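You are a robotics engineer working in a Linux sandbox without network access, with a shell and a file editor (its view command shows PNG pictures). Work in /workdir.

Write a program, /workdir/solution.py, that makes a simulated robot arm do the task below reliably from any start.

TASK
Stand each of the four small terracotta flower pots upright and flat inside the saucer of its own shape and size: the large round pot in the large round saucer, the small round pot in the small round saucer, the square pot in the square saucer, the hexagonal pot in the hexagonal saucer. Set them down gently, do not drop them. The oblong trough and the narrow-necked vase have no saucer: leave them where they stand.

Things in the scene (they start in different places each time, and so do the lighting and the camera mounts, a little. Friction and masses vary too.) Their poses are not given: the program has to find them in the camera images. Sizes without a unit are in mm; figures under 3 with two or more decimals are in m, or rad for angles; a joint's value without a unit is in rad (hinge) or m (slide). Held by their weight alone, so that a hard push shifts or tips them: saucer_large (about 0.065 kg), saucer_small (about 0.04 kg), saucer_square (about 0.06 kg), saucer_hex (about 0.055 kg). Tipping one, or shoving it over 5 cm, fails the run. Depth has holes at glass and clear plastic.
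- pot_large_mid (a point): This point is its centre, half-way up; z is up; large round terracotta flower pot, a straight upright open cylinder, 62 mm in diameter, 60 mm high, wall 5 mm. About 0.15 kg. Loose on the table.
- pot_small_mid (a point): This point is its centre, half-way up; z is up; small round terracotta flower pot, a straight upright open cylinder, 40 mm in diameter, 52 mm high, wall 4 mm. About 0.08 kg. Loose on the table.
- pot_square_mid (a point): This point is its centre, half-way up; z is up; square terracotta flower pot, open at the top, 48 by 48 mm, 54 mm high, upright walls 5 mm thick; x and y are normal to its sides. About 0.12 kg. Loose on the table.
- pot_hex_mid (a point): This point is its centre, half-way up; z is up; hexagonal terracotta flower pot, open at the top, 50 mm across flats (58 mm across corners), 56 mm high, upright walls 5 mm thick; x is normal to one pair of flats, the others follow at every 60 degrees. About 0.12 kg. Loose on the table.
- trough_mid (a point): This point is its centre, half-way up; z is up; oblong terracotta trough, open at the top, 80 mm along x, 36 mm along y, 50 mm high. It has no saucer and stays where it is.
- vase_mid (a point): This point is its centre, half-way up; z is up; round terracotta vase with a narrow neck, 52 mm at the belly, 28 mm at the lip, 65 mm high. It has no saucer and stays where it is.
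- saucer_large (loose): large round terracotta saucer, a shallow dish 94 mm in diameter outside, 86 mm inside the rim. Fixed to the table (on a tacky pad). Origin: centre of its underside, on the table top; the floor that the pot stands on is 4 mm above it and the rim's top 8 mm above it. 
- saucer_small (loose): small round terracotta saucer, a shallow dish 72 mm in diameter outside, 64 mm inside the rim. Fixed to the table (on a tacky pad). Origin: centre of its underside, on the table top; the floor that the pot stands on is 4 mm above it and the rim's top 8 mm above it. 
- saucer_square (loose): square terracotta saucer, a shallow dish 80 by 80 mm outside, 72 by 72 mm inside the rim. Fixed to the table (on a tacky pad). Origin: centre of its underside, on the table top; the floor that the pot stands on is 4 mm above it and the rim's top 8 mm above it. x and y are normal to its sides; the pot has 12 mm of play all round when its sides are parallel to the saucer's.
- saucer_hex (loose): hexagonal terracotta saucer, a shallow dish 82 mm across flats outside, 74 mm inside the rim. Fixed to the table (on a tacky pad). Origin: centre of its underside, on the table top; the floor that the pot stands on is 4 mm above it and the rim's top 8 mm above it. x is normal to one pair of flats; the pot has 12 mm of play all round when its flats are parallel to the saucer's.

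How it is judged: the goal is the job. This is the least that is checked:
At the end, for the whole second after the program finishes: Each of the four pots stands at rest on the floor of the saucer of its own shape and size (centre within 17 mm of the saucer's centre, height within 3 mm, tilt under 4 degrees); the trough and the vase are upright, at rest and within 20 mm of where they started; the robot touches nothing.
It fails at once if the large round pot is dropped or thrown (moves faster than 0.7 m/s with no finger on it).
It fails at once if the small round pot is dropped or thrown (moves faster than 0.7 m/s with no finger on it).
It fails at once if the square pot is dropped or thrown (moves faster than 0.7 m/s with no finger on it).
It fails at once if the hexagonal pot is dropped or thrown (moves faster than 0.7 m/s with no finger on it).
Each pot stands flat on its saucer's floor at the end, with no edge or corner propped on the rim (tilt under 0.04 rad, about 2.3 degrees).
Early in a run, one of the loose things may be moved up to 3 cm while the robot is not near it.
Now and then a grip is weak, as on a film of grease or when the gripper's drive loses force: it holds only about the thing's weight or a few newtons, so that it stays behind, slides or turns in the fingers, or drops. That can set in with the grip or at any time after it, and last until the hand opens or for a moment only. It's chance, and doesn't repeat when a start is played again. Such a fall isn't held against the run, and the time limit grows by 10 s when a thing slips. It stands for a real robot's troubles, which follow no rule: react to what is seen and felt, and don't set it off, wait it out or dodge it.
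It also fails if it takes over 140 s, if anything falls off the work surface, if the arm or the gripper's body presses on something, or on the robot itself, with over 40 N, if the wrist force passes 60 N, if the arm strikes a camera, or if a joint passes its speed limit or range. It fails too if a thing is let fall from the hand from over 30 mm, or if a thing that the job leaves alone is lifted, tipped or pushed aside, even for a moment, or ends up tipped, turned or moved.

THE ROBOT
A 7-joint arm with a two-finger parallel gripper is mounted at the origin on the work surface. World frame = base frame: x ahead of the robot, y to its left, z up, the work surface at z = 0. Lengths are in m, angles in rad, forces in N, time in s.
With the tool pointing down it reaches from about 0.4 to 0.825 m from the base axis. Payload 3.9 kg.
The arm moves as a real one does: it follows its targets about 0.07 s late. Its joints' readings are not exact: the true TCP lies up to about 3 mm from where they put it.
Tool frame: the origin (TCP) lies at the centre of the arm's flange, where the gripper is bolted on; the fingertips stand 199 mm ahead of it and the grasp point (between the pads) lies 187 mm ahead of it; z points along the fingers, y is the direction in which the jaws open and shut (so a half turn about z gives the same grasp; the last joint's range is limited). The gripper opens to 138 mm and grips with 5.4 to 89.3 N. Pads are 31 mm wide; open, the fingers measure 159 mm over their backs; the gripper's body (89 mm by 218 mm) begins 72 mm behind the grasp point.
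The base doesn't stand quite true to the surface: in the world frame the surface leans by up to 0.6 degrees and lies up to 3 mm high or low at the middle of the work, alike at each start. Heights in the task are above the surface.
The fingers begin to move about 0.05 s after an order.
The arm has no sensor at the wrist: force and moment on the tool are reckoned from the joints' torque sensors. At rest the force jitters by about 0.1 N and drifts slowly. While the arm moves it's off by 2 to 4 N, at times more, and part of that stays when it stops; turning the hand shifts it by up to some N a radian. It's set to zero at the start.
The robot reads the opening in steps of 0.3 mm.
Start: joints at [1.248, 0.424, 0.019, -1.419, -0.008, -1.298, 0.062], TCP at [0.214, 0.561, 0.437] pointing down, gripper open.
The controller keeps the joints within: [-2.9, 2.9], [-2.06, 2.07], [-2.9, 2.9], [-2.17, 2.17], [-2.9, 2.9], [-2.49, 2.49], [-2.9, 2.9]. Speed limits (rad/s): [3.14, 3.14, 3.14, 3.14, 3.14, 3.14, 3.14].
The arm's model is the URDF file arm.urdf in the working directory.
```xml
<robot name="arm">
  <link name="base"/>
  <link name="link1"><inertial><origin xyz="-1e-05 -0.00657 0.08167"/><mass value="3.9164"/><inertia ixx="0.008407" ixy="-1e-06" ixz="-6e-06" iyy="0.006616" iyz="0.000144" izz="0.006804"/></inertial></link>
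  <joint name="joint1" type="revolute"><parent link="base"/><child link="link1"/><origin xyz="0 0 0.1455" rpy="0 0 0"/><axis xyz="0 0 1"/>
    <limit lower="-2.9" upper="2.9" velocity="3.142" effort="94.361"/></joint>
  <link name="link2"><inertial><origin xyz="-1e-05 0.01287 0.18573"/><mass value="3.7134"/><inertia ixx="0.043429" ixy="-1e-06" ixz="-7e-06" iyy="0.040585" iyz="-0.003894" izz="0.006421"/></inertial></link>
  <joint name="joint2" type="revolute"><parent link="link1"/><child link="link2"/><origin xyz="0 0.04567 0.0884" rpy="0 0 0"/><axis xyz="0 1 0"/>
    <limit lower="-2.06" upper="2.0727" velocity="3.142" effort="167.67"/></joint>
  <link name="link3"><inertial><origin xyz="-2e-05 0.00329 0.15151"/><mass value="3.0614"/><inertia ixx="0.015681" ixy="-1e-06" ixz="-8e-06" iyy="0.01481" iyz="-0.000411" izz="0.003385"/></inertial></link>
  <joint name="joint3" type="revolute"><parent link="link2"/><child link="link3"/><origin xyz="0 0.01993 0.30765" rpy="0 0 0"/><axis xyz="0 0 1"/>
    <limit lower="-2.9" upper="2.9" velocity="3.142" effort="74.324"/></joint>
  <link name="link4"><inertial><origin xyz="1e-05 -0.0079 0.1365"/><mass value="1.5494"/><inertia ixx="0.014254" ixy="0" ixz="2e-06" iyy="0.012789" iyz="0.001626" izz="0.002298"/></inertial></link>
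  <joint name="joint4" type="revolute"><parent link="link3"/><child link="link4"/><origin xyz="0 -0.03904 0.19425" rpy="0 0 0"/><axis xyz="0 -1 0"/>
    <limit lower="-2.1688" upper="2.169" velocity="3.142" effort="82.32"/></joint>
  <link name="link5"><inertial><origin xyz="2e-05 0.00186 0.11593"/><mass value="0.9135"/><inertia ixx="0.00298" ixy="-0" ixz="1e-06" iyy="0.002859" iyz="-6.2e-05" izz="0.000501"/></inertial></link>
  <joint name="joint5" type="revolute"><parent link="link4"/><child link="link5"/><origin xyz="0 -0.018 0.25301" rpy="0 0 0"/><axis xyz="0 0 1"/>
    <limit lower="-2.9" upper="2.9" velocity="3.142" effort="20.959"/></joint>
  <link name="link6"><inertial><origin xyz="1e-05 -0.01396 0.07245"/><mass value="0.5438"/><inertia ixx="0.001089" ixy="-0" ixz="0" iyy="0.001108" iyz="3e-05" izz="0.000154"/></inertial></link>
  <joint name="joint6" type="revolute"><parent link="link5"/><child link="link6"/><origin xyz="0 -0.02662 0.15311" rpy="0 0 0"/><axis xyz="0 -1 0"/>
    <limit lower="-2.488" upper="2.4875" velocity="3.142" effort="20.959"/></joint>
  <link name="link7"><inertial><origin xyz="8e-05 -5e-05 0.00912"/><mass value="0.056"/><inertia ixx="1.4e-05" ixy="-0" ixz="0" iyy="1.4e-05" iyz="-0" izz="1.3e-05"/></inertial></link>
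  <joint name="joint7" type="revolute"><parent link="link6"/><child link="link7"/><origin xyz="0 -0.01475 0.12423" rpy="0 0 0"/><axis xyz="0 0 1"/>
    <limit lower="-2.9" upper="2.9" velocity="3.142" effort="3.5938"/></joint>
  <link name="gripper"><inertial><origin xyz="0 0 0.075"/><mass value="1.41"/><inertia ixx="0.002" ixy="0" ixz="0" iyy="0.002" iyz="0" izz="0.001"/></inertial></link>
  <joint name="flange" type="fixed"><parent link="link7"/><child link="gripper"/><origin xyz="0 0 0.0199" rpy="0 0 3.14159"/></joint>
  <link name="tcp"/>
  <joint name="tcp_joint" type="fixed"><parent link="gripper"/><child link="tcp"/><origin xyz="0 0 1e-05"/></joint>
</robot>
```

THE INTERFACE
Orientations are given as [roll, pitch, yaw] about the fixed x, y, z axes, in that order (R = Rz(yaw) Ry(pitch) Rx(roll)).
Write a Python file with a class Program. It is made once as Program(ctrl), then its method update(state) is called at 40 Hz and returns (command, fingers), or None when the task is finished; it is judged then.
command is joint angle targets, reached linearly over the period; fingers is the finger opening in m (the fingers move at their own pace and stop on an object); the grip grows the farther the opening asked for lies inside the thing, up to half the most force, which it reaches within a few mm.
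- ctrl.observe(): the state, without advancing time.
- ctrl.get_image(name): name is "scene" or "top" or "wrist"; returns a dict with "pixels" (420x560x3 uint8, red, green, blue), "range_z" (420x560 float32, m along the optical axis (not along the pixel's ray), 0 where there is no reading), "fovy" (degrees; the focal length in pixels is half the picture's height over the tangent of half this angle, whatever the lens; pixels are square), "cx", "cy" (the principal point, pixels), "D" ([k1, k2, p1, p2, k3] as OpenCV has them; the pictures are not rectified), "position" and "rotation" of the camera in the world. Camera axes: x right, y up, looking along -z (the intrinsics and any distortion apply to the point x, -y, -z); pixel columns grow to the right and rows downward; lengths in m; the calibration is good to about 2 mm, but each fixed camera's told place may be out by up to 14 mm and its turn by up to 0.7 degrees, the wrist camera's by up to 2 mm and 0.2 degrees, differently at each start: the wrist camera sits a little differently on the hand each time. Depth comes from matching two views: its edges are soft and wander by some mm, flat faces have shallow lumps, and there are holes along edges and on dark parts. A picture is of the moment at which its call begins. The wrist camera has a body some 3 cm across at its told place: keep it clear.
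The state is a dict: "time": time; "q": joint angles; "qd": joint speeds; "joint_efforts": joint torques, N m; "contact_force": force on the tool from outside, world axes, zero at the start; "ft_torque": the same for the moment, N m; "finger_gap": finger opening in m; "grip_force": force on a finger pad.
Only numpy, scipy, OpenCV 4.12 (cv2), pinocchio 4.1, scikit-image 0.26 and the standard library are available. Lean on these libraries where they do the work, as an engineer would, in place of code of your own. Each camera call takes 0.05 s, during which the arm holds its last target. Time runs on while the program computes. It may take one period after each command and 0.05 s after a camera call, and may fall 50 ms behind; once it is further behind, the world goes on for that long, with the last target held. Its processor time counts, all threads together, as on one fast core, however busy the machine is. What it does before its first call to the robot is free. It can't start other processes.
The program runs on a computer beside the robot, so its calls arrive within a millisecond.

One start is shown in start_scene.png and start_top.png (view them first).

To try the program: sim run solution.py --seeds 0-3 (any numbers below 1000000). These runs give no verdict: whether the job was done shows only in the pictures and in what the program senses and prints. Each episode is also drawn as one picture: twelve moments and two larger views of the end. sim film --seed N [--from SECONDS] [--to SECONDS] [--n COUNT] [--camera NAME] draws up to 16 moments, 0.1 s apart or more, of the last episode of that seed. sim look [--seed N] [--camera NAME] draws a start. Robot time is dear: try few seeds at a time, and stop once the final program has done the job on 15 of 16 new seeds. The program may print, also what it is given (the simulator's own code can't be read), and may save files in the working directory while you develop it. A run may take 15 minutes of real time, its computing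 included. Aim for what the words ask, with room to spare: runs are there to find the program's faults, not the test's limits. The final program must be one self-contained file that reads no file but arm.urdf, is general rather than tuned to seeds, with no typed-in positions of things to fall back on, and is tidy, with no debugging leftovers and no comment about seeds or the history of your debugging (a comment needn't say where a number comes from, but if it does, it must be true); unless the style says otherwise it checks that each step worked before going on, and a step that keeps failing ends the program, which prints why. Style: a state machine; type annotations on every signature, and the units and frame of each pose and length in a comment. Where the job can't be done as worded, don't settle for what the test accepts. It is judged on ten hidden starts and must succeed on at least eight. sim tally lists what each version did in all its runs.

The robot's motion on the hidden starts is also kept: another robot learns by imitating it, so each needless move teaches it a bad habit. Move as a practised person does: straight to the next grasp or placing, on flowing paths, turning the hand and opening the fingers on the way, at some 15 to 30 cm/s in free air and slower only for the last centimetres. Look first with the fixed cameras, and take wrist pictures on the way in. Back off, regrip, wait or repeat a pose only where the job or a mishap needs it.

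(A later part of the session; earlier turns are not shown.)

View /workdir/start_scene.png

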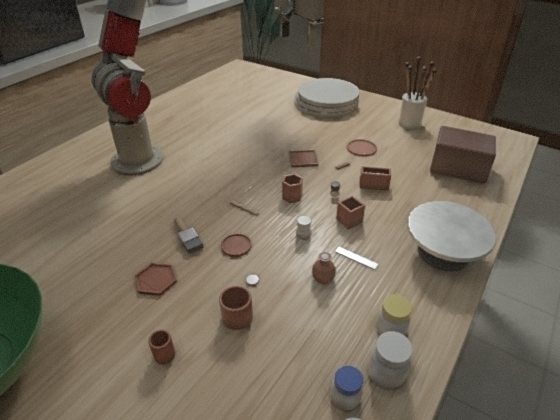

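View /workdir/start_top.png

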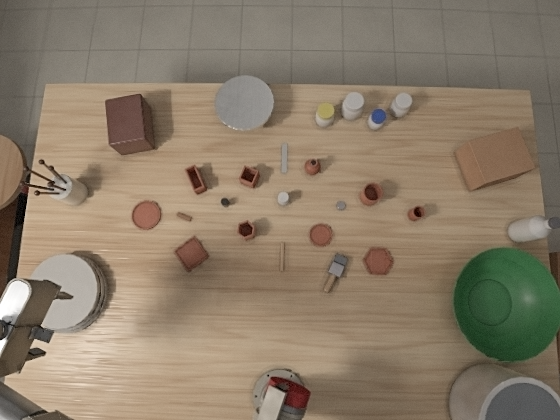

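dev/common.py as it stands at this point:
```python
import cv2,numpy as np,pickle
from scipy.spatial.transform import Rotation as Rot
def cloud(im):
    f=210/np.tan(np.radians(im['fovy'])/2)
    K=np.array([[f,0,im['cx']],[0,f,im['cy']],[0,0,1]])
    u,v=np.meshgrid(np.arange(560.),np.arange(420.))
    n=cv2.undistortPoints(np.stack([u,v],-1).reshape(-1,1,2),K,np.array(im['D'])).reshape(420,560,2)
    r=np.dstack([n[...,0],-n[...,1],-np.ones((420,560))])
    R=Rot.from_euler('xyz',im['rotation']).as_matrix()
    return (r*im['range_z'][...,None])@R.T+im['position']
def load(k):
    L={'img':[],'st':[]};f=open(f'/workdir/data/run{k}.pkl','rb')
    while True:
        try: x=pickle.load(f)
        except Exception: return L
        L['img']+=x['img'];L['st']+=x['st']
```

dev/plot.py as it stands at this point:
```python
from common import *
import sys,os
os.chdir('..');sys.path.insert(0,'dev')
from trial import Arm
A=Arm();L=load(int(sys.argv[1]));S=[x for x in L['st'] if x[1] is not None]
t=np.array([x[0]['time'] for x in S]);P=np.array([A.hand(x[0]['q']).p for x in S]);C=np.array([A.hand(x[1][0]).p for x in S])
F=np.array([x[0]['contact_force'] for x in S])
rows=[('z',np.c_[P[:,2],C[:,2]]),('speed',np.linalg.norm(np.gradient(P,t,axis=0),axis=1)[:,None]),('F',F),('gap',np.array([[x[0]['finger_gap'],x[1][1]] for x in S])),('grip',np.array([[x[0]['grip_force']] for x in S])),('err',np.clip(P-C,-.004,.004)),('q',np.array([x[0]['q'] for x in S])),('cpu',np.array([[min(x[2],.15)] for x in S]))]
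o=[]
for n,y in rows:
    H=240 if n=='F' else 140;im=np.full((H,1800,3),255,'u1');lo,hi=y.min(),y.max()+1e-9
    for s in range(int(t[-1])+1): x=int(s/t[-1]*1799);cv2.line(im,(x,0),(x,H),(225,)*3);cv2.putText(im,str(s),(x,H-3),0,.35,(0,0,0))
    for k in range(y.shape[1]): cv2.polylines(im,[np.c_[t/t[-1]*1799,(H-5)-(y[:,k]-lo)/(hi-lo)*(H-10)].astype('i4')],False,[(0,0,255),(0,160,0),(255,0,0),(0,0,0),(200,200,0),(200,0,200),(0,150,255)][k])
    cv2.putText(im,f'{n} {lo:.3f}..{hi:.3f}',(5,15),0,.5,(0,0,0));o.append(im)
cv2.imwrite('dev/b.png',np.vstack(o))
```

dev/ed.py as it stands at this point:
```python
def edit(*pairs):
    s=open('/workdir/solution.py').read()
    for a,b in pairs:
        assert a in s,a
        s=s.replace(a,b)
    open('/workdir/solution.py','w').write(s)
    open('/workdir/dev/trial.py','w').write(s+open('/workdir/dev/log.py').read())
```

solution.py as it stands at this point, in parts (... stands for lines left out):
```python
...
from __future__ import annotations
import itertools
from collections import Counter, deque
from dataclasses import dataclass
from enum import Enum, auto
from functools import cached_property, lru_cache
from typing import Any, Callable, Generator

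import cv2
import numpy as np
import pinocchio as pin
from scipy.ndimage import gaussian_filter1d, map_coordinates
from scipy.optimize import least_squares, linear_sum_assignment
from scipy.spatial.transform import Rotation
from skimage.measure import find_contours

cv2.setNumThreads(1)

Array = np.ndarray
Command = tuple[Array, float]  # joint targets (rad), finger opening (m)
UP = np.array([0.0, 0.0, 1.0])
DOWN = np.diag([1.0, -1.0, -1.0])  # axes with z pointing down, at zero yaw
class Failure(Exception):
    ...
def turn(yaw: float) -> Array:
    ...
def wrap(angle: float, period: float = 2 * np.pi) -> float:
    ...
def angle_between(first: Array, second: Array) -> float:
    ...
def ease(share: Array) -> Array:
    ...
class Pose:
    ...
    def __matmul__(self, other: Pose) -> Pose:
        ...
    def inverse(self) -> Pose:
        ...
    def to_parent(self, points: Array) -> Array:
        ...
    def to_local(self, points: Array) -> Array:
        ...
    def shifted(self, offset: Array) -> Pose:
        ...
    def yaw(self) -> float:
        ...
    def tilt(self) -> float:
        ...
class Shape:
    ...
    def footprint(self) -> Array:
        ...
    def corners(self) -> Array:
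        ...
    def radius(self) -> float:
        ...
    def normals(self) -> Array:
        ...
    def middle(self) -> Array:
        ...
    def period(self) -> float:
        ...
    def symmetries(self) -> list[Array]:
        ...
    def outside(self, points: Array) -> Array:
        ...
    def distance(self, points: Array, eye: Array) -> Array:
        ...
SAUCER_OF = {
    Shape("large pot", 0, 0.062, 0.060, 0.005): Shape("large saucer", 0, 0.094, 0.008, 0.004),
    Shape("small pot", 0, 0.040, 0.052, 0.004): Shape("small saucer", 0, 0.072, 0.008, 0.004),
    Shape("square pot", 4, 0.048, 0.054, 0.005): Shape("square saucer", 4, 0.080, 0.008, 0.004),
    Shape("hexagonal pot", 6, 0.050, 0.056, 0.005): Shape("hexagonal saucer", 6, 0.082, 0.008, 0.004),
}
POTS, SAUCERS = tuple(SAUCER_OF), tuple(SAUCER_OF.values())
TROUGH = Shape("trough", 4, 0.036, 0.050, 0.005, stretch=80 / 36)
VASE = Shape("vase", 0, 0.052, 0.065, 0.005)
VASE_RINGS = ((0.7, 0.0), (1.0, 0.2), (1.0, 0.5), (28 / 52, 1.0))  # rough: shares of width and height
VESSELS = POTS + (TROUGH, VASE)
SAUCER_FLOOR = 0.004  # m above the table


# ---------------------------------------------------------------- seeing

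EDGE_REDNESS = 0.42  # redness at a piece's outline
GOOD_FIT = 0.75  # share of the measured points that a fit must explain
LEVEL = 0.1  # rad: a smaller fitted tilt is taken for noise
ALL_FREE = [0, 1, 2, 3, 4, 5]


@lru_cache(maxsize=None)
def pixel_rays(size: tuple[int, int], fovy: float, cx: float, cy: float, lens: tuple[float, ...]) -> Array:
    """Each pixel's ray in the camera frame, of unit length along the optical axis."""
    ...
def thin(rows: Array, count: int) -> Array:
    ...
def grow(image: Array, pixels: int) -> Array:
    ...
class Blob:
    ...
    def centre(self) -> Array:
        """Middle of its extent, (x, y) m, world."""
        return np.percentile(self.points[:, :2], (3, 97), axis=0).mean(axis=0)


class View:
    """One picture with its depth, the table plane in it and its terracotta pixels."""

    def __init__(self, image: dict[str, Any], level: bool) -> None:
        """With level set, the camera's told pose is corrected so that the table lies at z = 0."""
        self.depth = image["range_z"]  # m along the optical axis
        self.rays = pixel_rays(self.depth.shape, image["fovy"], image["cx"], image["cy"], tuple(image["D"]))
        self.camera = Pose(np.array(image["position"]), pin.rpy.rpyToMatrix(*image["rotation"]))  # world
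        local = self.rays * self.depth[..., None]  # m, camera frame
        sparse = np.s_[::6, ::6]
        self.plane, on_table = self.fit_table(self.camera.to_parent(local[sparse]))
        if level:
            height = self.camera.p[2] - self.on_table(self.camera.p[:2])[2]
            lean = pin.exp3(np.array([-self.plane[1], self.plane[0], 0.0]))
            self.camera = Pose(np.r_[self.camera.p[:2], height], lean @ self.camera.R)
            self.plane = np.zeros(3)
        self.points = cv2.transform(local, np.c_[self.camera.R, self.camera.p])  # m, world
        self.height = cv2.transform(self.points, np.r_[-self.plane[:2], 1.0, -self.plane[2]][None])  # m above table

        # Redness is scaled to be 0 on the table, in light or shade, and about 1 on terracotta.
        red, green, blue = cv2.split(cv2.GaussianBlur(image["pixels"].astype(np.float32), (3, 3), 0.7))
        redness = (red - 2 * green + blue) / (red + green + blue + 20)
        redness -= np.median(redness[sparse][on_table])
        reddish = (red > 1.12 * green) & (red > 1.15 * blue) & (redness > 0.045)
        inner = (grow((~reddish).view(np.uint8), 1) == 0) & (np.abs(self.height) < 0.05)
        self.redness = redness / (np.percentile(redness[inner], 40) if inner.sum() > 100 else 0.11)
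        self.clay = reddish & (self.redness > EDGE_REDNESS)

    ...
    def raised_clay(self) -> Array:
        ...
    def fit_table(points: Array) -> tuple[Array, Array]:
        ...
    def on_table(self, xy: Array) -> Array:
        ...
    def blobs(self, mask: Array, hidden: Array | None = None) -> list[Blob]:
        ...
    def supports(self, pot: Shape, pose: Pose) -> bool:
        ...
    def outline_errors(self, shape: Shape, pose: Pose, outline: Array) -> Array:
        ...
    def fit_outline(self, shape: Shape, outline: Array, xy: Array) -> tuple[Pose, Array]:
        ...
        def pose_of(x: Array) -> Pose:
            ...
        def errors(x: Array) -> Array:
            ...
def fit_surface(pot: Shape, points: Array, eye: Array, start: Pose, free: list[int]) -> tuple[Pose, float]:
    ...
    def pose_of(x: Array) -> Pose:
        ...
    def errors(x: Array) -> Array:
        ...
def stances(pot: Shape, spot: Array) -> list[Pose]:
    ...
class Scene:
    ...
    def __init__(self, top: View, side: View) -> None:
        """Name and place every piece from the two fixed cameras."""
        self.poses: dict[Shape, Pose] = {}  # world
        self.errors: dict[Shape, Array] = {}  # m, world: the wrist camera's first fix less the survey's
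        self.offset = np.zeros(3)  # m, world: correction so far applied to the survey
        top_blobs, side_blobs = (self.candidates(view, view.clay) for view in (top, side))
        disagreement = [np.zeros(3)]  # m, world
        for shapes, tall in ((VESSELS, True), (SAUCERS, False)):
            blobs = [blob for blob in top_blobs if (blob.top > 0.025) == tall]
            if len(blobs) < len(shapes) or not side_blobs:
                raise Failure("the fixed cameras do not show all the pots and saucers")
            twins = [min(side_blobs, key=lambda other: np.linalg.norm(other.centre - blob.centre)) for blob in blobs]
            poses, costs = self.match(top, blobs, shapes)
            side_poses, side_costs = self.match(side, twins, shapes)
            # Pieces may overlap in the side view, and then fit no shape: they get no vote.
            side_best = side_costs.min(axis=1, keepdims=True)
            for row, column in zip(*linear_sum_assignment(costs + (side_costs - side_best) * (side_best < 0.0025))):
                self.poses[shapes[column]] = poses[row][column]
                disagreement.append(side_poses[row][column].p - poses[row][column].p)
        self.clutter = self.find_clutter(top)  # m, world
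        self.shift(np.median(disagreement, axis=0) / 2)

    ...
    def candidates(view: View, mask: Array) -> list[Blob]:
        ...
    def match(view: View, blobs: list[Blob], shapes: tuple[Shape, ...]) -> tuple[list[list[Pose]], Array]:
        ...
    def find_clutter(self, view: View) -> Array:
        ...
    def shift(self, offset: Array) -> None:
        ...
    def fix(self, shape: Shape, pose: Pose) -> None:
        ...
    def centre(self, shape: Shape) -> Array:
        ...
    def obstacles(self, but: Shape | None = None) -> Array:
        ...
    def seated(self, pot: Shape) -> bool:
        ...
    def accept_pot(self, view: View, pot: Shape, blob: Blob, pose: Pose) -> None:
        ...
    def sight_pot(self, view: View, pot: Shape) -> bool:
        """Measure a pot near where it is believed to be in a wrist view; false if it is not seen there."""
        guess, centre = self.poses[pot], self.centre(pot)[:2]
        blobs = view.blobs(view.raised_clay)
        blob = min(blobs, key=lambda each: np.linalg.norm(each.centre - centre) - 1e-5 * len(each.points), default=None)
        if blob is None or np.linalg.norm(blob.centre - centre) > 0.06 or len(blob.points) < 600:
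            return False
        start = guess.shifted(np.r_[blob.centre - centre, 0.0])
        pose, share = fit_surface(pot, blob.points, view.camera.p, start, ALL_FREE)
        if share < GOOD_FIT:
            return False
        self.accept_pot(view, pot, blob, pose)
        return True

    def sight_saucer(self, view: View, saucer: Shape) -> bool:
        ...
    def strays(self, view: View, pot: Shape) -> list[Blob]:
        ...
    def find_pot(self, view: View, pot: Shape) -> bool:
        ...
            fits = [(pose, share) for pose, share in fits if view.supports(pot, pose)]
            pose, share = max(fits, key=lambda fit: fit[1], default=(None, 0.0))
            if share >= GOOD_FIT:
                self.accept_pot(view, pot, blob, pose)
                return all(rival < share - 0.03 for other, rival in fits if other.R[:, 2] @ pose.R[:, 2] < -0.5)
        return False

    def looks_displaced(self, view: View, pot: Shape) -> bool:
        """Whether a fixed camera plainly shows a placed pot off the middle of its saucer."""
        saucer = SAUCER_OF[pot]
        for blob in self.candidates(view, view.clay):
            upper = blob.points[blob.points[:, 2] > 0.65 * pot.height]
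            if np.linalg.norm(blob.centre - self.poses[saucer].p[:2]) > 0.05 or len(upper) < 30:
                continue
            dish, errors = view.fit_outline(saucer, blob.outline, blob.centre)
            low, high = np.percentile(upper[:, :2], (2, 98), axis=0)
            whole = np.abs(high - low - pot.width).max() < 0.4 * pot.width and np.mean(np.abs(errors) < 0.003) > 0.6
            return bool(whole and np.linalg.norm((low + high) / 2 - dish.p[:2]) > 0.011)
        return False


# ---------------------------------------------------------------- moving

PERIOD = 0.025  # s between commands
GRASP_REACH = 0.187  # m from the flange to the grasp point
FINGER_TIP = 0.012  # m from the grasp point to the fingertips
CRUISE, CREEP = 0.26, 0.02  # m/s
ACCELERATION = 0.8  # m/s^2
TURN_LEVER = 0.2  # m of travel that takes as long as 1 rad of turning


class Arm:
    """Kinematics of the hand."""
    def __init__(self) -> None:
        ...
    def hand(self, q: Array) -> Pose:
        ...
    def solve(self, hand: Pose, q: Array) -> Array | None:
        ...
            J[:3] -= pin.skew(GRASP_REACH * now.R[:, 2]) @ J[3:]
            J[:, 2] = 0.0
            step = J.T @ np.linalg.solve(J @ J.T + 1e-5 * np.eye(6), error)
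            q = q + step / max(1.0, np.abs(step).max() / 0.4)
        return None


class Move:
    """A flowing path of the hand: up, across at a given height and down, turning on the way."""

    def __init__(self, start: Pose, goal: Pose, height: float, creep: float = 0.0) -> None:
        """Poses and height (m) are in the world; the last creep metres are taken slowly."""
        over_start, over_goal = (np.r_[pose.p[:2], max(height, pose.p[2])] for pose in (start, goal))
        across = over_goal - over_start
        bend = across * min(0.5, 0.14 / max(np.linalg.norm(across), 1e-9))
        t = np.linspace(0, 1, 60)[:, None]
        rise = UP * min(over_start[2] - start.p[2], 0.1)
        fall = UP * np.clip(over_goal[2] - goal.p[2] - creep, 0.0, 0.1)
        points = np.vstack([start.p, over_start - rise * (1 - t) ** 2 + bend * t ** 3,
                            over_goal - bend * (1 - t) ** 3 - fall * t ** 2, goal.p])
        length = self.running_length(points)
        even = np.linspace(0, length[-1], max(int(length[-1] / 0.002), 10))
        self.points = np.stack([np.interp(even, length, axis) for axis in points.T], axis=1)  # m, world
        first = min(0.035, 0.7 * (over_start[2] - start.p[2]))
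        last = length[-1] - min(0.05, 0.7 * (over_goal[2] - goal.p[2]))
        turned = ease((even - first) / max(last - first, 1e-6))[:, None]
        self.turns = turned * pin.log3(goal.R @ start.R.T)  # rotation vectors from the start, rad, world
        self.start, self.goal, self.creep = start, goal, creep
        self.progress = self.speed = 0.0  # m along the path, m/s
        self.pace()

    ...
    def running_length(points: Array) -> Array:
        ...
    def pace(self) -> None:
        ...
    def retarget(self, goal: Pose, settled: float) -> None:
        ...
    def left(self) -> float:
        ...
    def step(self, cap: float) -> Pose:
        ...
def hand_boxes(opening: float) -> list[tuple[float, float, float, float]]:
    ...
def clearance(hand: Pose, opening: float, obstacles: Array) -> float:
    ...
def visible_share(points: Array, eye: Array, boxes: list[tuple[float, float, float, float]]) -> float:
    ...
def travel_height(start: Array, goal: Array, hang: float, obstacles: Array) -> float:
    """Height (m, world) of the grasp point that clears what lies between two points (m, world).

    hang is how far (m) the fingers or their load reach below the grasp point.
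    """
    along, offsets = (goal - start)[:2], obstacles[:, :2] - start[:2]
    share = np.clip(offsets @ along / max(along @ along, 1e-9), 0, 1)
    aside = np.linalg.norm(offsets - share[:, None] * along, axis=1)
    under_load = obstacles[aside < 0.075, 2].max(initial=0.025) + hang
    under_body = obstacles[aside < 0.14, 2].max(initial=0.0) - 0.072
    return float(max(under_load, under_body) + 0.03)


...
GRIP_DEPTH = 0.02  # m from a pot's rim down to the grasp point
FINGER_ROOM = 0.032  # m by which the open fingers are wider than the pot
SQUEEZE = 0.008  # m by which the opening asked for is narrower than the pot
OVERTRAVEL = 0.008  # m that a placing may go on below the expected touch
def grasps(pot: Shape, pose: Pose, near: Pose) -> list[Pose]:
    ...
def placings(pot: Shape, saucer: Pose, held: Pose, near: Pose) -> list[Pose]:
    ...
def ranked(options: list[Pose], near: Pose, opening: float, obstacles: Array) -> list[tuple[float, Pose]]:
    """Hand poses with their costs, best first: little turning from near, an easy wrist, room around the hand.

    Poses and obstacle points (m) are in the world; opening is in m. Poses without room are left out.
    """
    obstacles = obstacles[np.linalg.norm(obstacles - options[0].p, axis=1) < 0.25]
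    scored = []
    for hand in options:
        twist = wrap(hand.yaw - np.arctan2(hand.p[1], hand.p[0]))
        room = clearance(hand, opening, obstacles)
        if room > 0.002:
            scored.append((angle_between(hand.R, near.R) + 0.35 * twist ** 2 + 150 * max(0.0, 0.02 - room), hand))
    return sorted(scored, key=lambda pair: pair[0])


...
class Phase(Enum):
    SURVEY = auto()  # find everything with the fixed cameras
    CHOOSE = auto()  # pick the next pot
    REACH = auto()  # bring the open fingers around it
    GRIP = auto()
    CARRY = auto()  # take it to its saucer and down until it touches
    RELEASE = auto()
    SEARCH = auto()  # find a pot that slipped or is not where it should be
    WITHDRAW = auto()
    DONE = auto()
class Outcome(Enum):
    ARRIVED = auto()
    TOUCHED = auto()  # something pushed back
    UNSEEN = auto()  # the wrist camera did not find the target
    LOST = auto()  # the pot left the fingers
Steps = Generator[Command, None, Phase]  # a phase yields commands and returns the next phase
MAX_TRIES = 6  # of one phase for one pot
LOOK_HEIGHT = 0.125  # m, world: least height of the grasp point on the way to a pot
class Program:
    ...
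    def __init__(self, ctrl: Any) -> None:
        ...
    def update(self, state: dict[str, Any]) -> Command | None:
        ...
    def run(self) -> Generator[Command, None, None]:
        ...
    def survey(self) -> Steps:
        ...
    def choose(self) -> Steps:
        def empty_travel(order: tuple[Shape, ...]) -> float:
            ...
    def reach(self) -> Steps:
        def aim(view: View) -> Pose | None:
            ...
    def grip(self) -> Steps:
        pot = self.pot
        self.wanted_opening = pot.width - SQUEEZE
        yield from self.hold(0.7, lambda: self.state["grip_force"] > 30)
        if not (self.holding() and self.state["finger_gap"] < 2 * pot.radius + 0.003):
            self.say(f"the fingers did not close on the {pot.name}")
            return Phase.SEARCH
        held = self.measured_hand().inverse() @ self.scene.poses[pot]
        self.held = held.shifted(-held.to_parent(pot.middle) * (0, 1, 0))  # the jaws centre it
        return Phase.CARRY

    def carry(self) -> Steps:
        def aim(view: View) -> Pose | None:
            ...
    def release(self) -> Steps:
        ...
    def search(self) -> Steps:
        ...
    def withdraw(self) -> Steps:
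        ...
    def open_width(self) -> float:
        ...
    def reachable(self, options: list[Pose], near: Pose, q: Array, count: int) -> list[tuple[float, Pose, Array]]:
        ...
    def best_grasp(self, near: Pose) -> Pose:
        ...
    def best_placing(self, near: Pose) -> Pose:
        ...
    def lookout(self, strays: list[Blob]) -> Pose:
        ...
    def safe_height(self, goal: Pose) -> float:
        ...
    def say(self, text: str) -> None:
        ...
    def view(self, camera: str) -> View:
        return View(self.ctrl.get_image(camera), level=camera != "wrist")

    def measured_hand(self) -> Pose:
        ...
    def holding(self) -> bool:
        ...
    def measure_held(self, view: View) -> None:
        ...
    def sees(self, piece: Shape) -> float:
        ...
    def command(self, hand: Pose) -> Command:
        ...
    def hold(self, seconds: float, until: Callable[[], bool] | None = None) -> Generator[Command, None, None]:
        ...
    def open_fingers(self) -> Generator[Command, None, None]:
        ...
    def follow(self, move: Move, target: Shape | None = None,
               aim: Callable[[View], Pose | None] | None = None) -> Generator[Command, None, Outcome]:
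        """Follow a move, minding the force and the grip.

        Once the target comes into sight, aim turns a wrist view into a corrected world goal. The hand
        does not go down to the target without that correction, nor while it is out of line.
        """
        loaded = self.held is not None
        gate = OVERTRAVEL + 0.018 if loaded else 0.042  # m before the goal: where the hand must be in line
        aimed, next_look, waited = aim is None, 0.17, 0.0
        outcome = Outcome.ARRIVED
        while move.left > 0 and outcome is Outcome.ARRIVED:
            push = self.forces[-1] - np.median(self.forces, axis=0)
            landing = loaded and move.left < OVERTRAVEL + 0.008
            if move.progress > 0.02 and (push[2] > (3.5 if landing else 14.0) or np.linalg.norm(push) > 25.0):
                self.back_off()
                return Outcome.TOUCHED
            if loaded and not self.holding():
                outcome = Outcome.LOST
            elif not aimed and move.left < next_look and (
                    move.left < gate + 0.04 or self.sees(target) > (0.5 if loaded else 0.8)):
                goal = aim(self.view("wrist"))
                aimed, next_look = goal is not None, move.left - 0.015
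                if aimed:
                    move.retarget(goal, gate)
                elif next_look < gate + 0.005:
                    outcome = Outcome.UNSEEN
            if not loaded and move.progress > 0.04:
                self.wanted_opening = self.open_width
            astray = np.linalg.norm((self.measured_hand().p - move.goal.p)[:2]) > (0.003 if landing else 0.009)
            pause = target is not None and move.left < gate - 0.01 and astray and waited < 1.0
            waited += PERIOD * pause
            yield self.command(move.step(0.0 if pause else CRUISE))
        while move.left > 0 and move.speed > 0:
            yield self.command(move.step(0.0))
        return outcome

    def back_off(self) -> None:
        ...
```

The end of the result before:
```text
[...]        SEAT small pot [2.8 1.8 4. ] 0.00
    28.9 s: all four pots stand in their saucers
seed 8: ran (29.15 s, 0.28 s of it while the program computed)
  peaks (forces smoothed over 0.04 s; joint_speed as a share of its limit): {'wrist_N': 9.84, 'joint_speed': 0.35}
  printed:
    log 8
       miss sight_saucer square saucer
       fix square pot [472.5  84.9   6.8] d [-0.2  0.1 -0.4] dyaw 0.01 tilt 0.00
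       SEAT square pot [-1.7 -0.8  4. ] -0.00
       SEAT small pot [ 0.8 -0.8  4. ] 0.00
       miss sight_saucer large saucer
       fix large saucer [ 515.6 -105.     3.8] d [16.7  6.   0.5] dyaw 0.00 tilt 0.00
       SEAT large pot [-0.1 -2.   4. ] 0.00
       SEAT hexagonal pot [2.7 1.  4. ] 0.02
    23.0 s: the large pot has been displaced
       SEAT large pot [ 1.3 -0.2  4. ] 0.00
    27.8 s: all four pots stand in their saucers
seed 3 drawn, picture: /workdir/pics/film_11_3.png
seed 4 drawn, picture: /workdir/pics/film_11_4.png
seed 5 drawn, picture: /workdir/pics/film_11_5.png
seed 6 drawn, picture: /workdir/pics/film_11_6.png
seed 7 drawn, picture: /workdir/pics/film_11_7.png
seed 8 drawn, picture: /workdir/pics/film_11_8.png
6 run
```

```bash
cd /workdir; cat > dev/t5.py <<'E'
from common import *
import sys;sys.path.insert(0,'.')
from solution import *
o=[]
for k,t0,t1 in ((4,24.2,24.4),(3,11.5,12.9),(8,22.8,23.2),(8,4,6.5),(8,15,17),(7,11,13.5)):
  for i,(n,st,im) in enumerate(load(k)['img']):
    if t0<st['time']<t1 and (k in(4,3) or n!='wrist' or st['grip_force']>1):
      v=View(im,n!='wrist');p=im['pixels'][...,::-1].copy()
      e=v.clay&(grow((~v.clay).view('u1'),1)>0);p[e]=(0,255,0)
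      cv2.putText(p,f"{k}/{i} {st['time']:.2f}",(5,410),0,.6,(255,255,255));o.append(p)
while len(o)%3:o.append(o[0]*0)
cv2.imwrite('dev/a.png',np.vstack([np.hstack(o[i:i+3]) for i in range(0,len(o),3)]))
E
python3 dev/t5.py; cd dev; python3 plot.py 7
```

View /workdir/dev/a.png

View /workdir/dev/b.png

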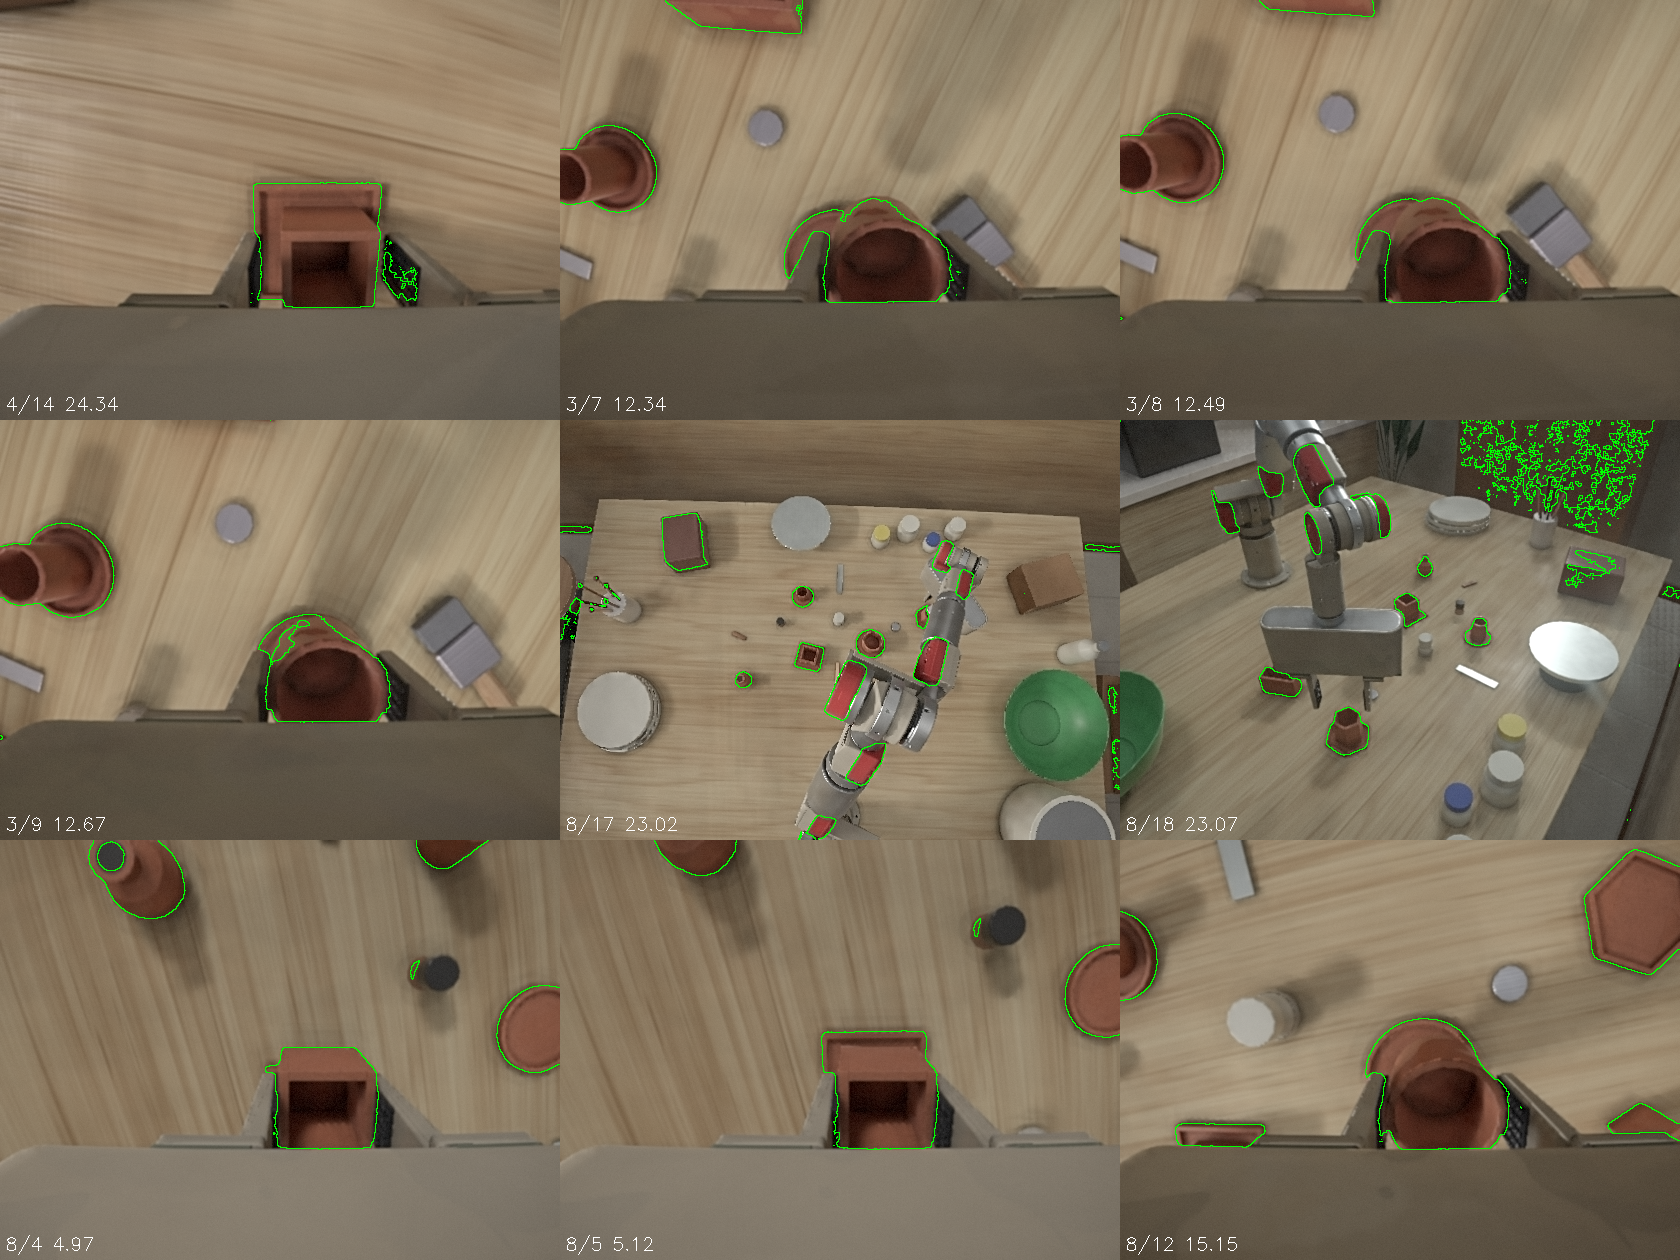

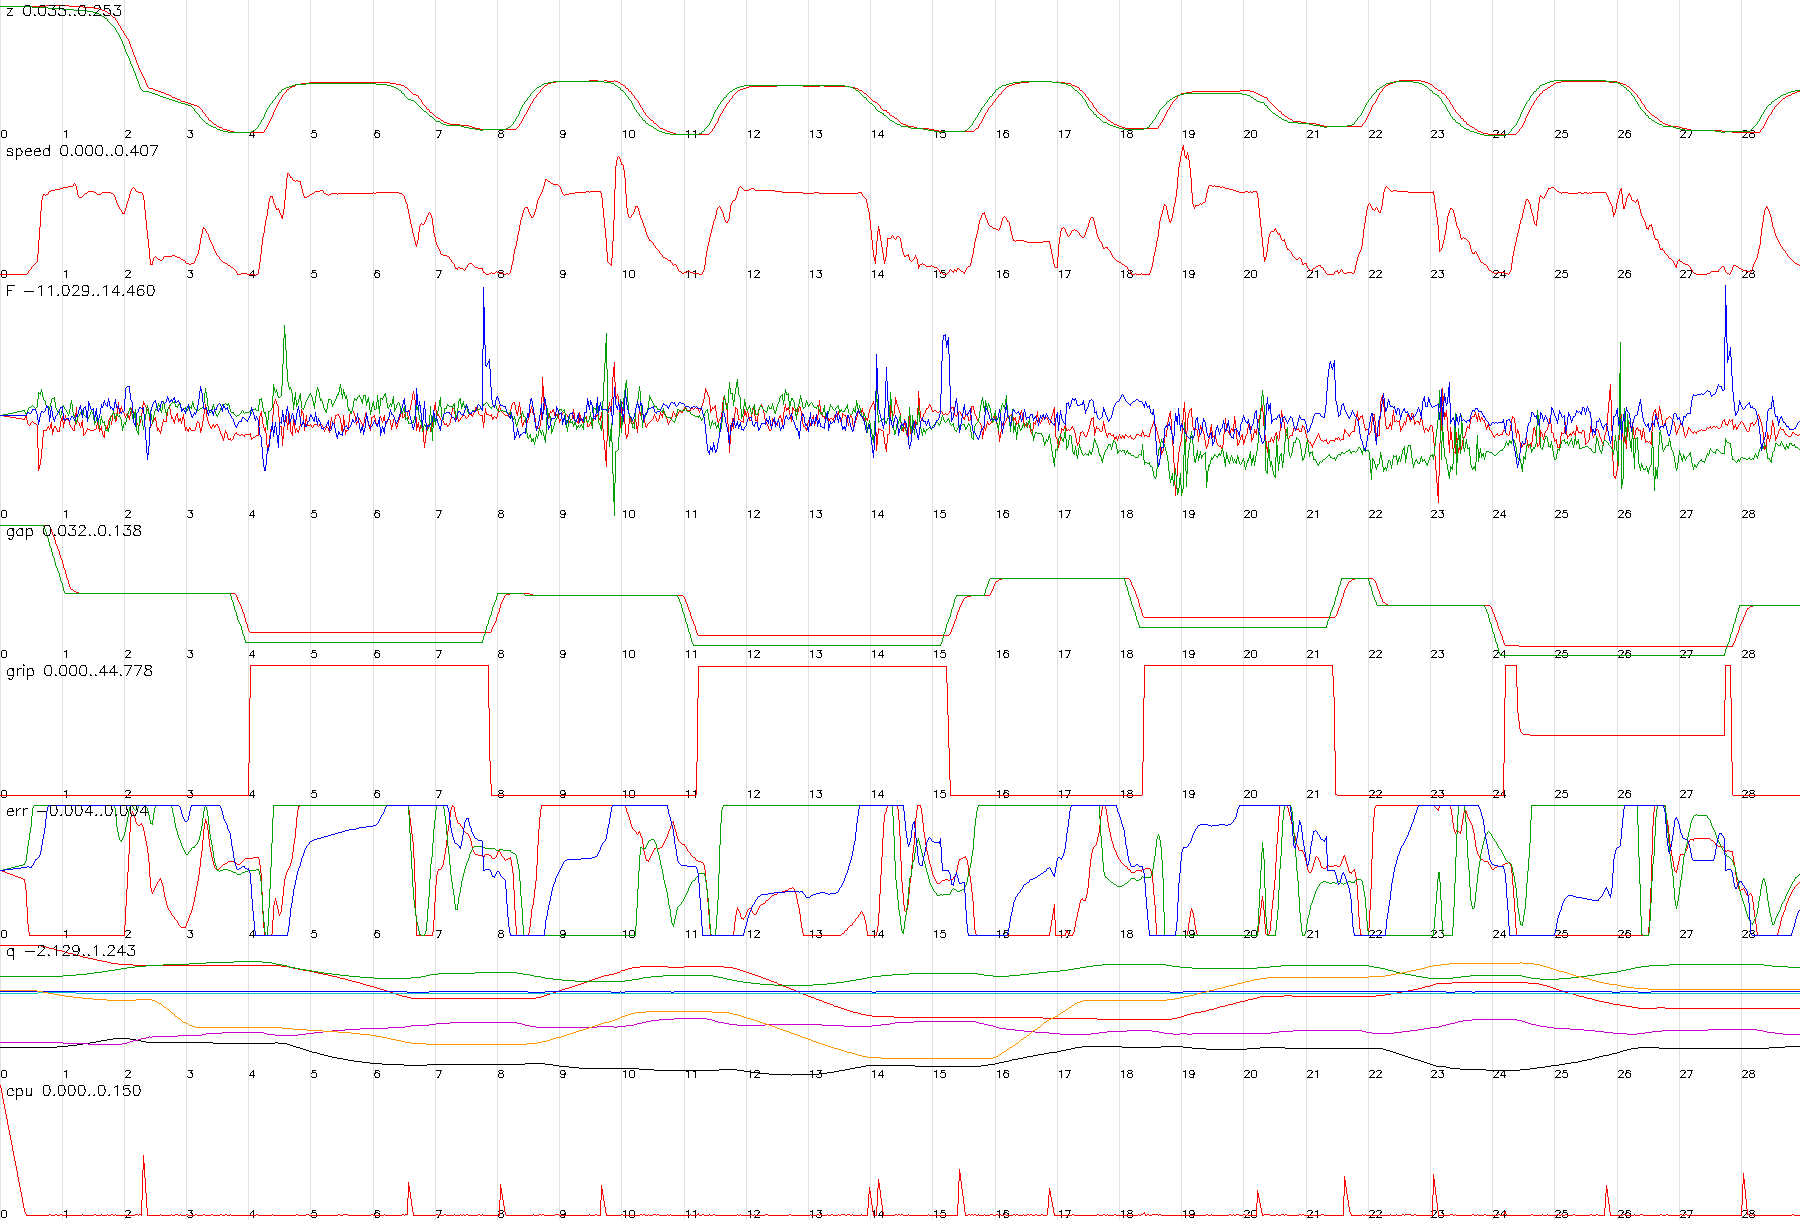

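```bash
cd /workdir/dev; python3 - <<'E'
from ed import edit
s=open('../solution.py').read()
def cut(a,b): i=s.index(a); return s[i:s.index(b,i)]
edit(
(cut("    def looks_displaced","# ------"),'''    def recheck(self, view: View, shapes: list[Shape]) -> set[Shape]:
        """Follow pieces that have been moved since a fixed camera last saw them; returns those it sees whole."""
        blobs, seen = self.candidates(view, view.clay), set()
        for shape in shapes:
            before = self.sightings[shape].get(view.name)
            if before is None or shape in self.errors or not blobs:
                continue
            blob = min(blobs, key=lambda each: np.linalg.norm(each.centre - before[:2]))
            pose, errors = view.fit_outline(shape, blob.outline, blob.centre)
            moved = pose.p - before
            if np.sqrt(np.mean(errors ** 2)) > WHOLE or np.linalg.norm(moved) > 0.05:
                continue
            seen.add(shape)
            if np.linalg.norm(moved) > 0.004:
                self.poses[shape] = Pose(self.poses[shape].p + moved, pose.R)
                self.sightings[shape] = {name: place + moved for name, place in self.sightings[shape].items()}
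        return seen

    def looks_displaced(self, view: View, pot: Shape) -> bool:
        """Whether a fixed camera plainly shows a placed pot off the middle of its saucer."""
        saucer, place = SAUCER_OF[pot], self.poses[pot]
        both, raised = ([blob for blob in self.candidates(view, mask) if np.linalg.norm(blob.centre - place.p[:2]) < 0.06]
                        for mask in (view.clay, view.raised_clay))
        if not (both and raised):
            return False
        dish, errors = view.fit_outline(saucer, both[0].outline, both[0].centre)
        start = Pose(view.on_table(raised[0].centre), place.R)
        pose, share = fit_surface(pot, raised[0].points, view.camera.p, start, [0, 1])
        plain = share > 0.5 and np.mean(np.abs(errors) < 0.002) > 0.65
        return bool(plain and np.linalg.norm(pose.p - dish.p) > 0.011)


'''),
('''        self.offset = np.zeros(3)  # m, world: correction so far applied to the survey
''','''        self.offset = np.zeros(3)  # m, world: correction so far applied to the survey
        self.sightings: dict[Shape, dict[str, Array]] = {}  # m, world as each fixed camera has it
'''),
(cut("            for row, column in zip(*linear","        self.clutter = self.find"),'''            for row, column in zip(*linear_sum_assignment(costs + (side_costs - side_best) * (side_best < WHOLE))):
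                shape, pose, side_pose = shapes[column], poses[row][column], side_poses[row][column]
                self.poses[shape], self.sightings[shape] = pose, {top.name: pose.p}
                if side_costs[row, column] < WHOLE and np.linalg.norm(side_pose.p - pose.p) < 0.06:
                    self.sightings[shape][side.name] = side_pose.p
                    disagreement.append(side_pose.p - pose.p)
'''),
("LEVEL = 0.1 ","WHOLE = 0.0025  # m: an outline that fits worse is partly hidden, or merged with another\nLEVEL = 0.1 "),
('''image: dict[str, Any], level: bool) -> None:
        """With level set, the camera's told pose is corrected so that the table lies at z = 0."""
''','''name: str, image: dict[str, Any]) -> None:
        """A fixed camera's told pose is corrected so that the table lies at z = 0."""
        self.name = name
'''),("        if level:\n",'        if name != "wrist":\n'),
('''        return View(self.ctrl.get_image(camera), level=camera != "wrist")
''','''        view = View(camera, self.ctrl.get_image(camera))
        if camera == "wrist":  # the pads can mirror a pot's colour
            x, y, z = self.measured_hand().to_local(view.points[view.clay]).T
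            across_finger = np.abs(y) - self.state["finger_gap"] / 2
            view.clay[view.clay] = (np.abs(x) > 0.02) | (z > FINGER_TIP + 0.003) | (np.abs(across_finger - 0.006) > 0.009)
        return view
'''),
('''        yield from self.hold(0.7, lambda: self.state["grip_force"] > 30)
''','''        yield from self.hold(0.7, lambda: self.opening < pot.width - SQUEEZE / 2)
        # While the fingers finish closing, see whether anything still to be visited has been moved.
        waiting = self.todo + [SAUCER_OF[each] for each in self.todo]
        if SAUCER_OF[pot] not in self.scene.recheck(self.view("top"), waiting):
            self.scene.recheck(self.view("scene"), [SAUCER_OF[pot]])
        yield from self.hold(0.3, lambda: self.state["grip_force"] > 10)
'''),
("len(blob.points) < 600","len(blob.points) < 400"),
("aim is None, 0.17, 0.0","aim is None, 0.22, 0.0"),
("move.left < gate + 0.04 or","move.left < gate + 0.03 or"),
("elif next_look < gate + 0.005:","elif next_look < gate - 0.008:"),
('''class Move:
''','''def swerve(start: Array, goal: Array, points: Array) -> Array:
    """Points over the line from start to goal, bowed outward where it passes too near the base (all m, world)."""
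    along = (goal - start)[:2]
    share = np.clip((points - start)[:, :2] @ along / max(along @ along, 1e-9), 0, 1)
    bow, radii = 4 * share * (1 - share), np.linalg.norm(points[:, :2], axis=1)
    depth = ((min(INNER_REACH, radii[0], radii[-1]) - radii) / np.maximum(bow, 0.1)).max(initial=0.0)
    return points + (depth * bow / radii)[:, None] * points * (1, 1, 0)


class Move:
'''),
("CRUISE, CREEP =","INNER_REACH = 0.42  # m from the base axis: any nearer, the elbow comes close to its limit\nCRUISE, CREEP ="),
("        length = self.running_length(points)\n","        length = self.running_length(points)\n"),
("        self.points = np.stack([np.interp(even, length, axis) for axis in points.T], axis=1)  # m, world\n",
 "        points = np.stack([np.interp(even, length, axis) for axis in points.T], axis=1)\n        self.points = swerve(start.p, goal.p, points)  # m, world\n"),
(cut("    along, offsets = (goal - start)[:2], obstacles","    under_load"),'''    aside = cdist(obstacles[:, :2], swerve(start, goal, np.linspace(start, goal, 40))[:, :2]).min(axis=1)
'''),
("from scipy.spatial.transform import Rotation\n","from scipy.spatial.distance import cdist\n"),
(cut("    scored = []\n","    return sorted(scored"),'''    bearing = np.arctan2(options[0].p[1], options[0].p[0])
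    easiest = turn((bearing - np.arctan2(near.p[1], near.p[0])) / 2) @ near.R  # the hand half follows the arm's swing
    scored = []
    for hand in options:
        twist, room = wrap(hand.yaw - bearing), clearance(hand, opening, obstacles)
        if room > 0.002:
            scored.append((angle_between(hand.R, easiest) + 0.35 * twist ** 2 + (max(0.0, 0.02 - room) / 0.007) ** 2, hand))
'''),
)
open('log.py','a').write('''_rc=Scene.recheck
def _r(s,v,sh):
    b={k:s.poses[k].p for k in sh}; r=_rc(s,v,sh)
    for k in sh:
        if (b[k]!=s.poses[k].p).any(): print('   moved',v.name,k.name,((s.poses[k].p-b[k])*1e3).round(1))
    return r
Scene.recheck=_r
''');edit()
E
cd ..; cat > dev/t6.py <<'E'
from common import *
import sys,time;sys.path.insert(0,'.')
import solution
from solution import *
np.set_printoptions(precision=2,suppress=True,linewidth=200)
A=Arm();_l=solution.linear_sum_assignment
def lsa(c):
    r,k=_l(c);b=c[r,k].sum();m=9
    for i,j in zip(r,k):
        d=c.copy();d[i,j]=9;x,y=_l(d);m=min(m,d[x,y].sum()-b)
    print('margin %.1f n%d'%(m*1e3,len(c)),end=' ');return r,k
solution.linear_sum_assignment=lsa
for k in sys.argv[1:]:
  L=load(k);I={n:im for n,_,im in L['img'][:3][::-1]};T,S=View('top',I['top']),View('scene',I['scene']);print(k,end=' ');sc=Scene(T,S)
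  G=[(b[0]['time'],A.hand(b[0]['q'])) for a,b in zip(L['st'],L['st'][1:]) if a[0]['grip_force']<5<b[0]['grip_force']][:4]
  for t,h in G:
    pot=min(POTS,key=lambda p:np.linalg.norm(sc.centre(p)-h.p))
    if pot.sides!=6: continue
    y0=sc.poses[pot];ys=[y0.yaw]
    for v in (T,S):
      b=min(v.blobs(v.clay),key=lambda b:np.linalg.norm(b.centre-y0.p[:2]));o=v.fit_outline(pot,b.outline,b.centre)[0]
      P=b.points[b.points[:,2]>.016]
      f=[fit_surface(pot,P,v.camera.p,Pose(o.p,turn(y)),[0,1,5])[0] for y in (0,.35,.7)]
      f=min(f,key=lambda p:np.abs(pot.distance(p.to_local(P),p.to_local(v.camera.p))).mean());ys+=[f.yaw]
    ys.append(o.yaw)
    n,st,im=[x for x in L['img'] if x[1]['time']<t and x[0]=='wrist'][-1];sc.sight_pot(View(n,im),pot)
    print('hex yaw err',wrap(np.array(ys)-sc.poses[pot].yaw,pot.period),end=' ')
  if k!='0':
    for p in POTS: sc.poses[p]=sc.poses[SAUCER_OF[p]]
    print([int(sc.looks_displaced(View(n,im),p)) for n,st,im in L['img'][3:] if n!='wrist' and st['finger_gap']>.07 for p in POTS],end='')
  print()
E
python3 dev/t6.py 0 1 2 3 4 5 6 7 8
```

```text
0 margin 5.1 n6 margin 7.7 n4 hex yaw err [-0.13  0.   -0.04 -0.16] 
1 margin 3.9 n6 margin 9.3 n4 hex yaw err [ 0.14 -0.06  0.08  0.08] [0, 0, 0, 0, 0, 0, 0, 0]
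2 margin 3.9 n6 margin 8.9 n4 hex yaw err [-0.11 -0.09 -0.01 -0.46] [0, 0, 0, 0, 0, 0, 0, 0]
3 margin 3.5 n6 margin 7.2 n4 hex yaw err [ 0.15  0.11 -0.06  0.5 ] [0, 0, 0, 0, 0, 0, 0, 0]
4 margin 4.5 n6 margin 8.7 n4 hex yaw err [-0.01  0.12  0.04  0.08] [0, 0, 0, 0, 0, 0, 0, 0]
5 margin 4.3 n6 margin 6.5 n4 hex yaw err [-0.06 -0.07  0.08  0.05] [0, 0, 0, 0, 0, 0, 0, 0]
6 margin 4.1 n6 margin 7.6 n4 hex yaw err [-0.11 -0.13  0.17  0.02] [0, 0, 0, 0, 0, 0, 0, 0]
7 margin 2.4 n6 margin 9.3 n4 hex yaw err [ 0.34  0.16 -0.09  0.37] [0, 0, 0, 0, 0, 0, 0, 0]
8 margin 5.2 n6 margin 8.8 n4 hex yaw err [-0.    0.14 -0.01  0.02] [0, 0, 0, 0, 0, 0, 0, 0, 0, 0, 0, 0, 0, 0, 0, 0]
```

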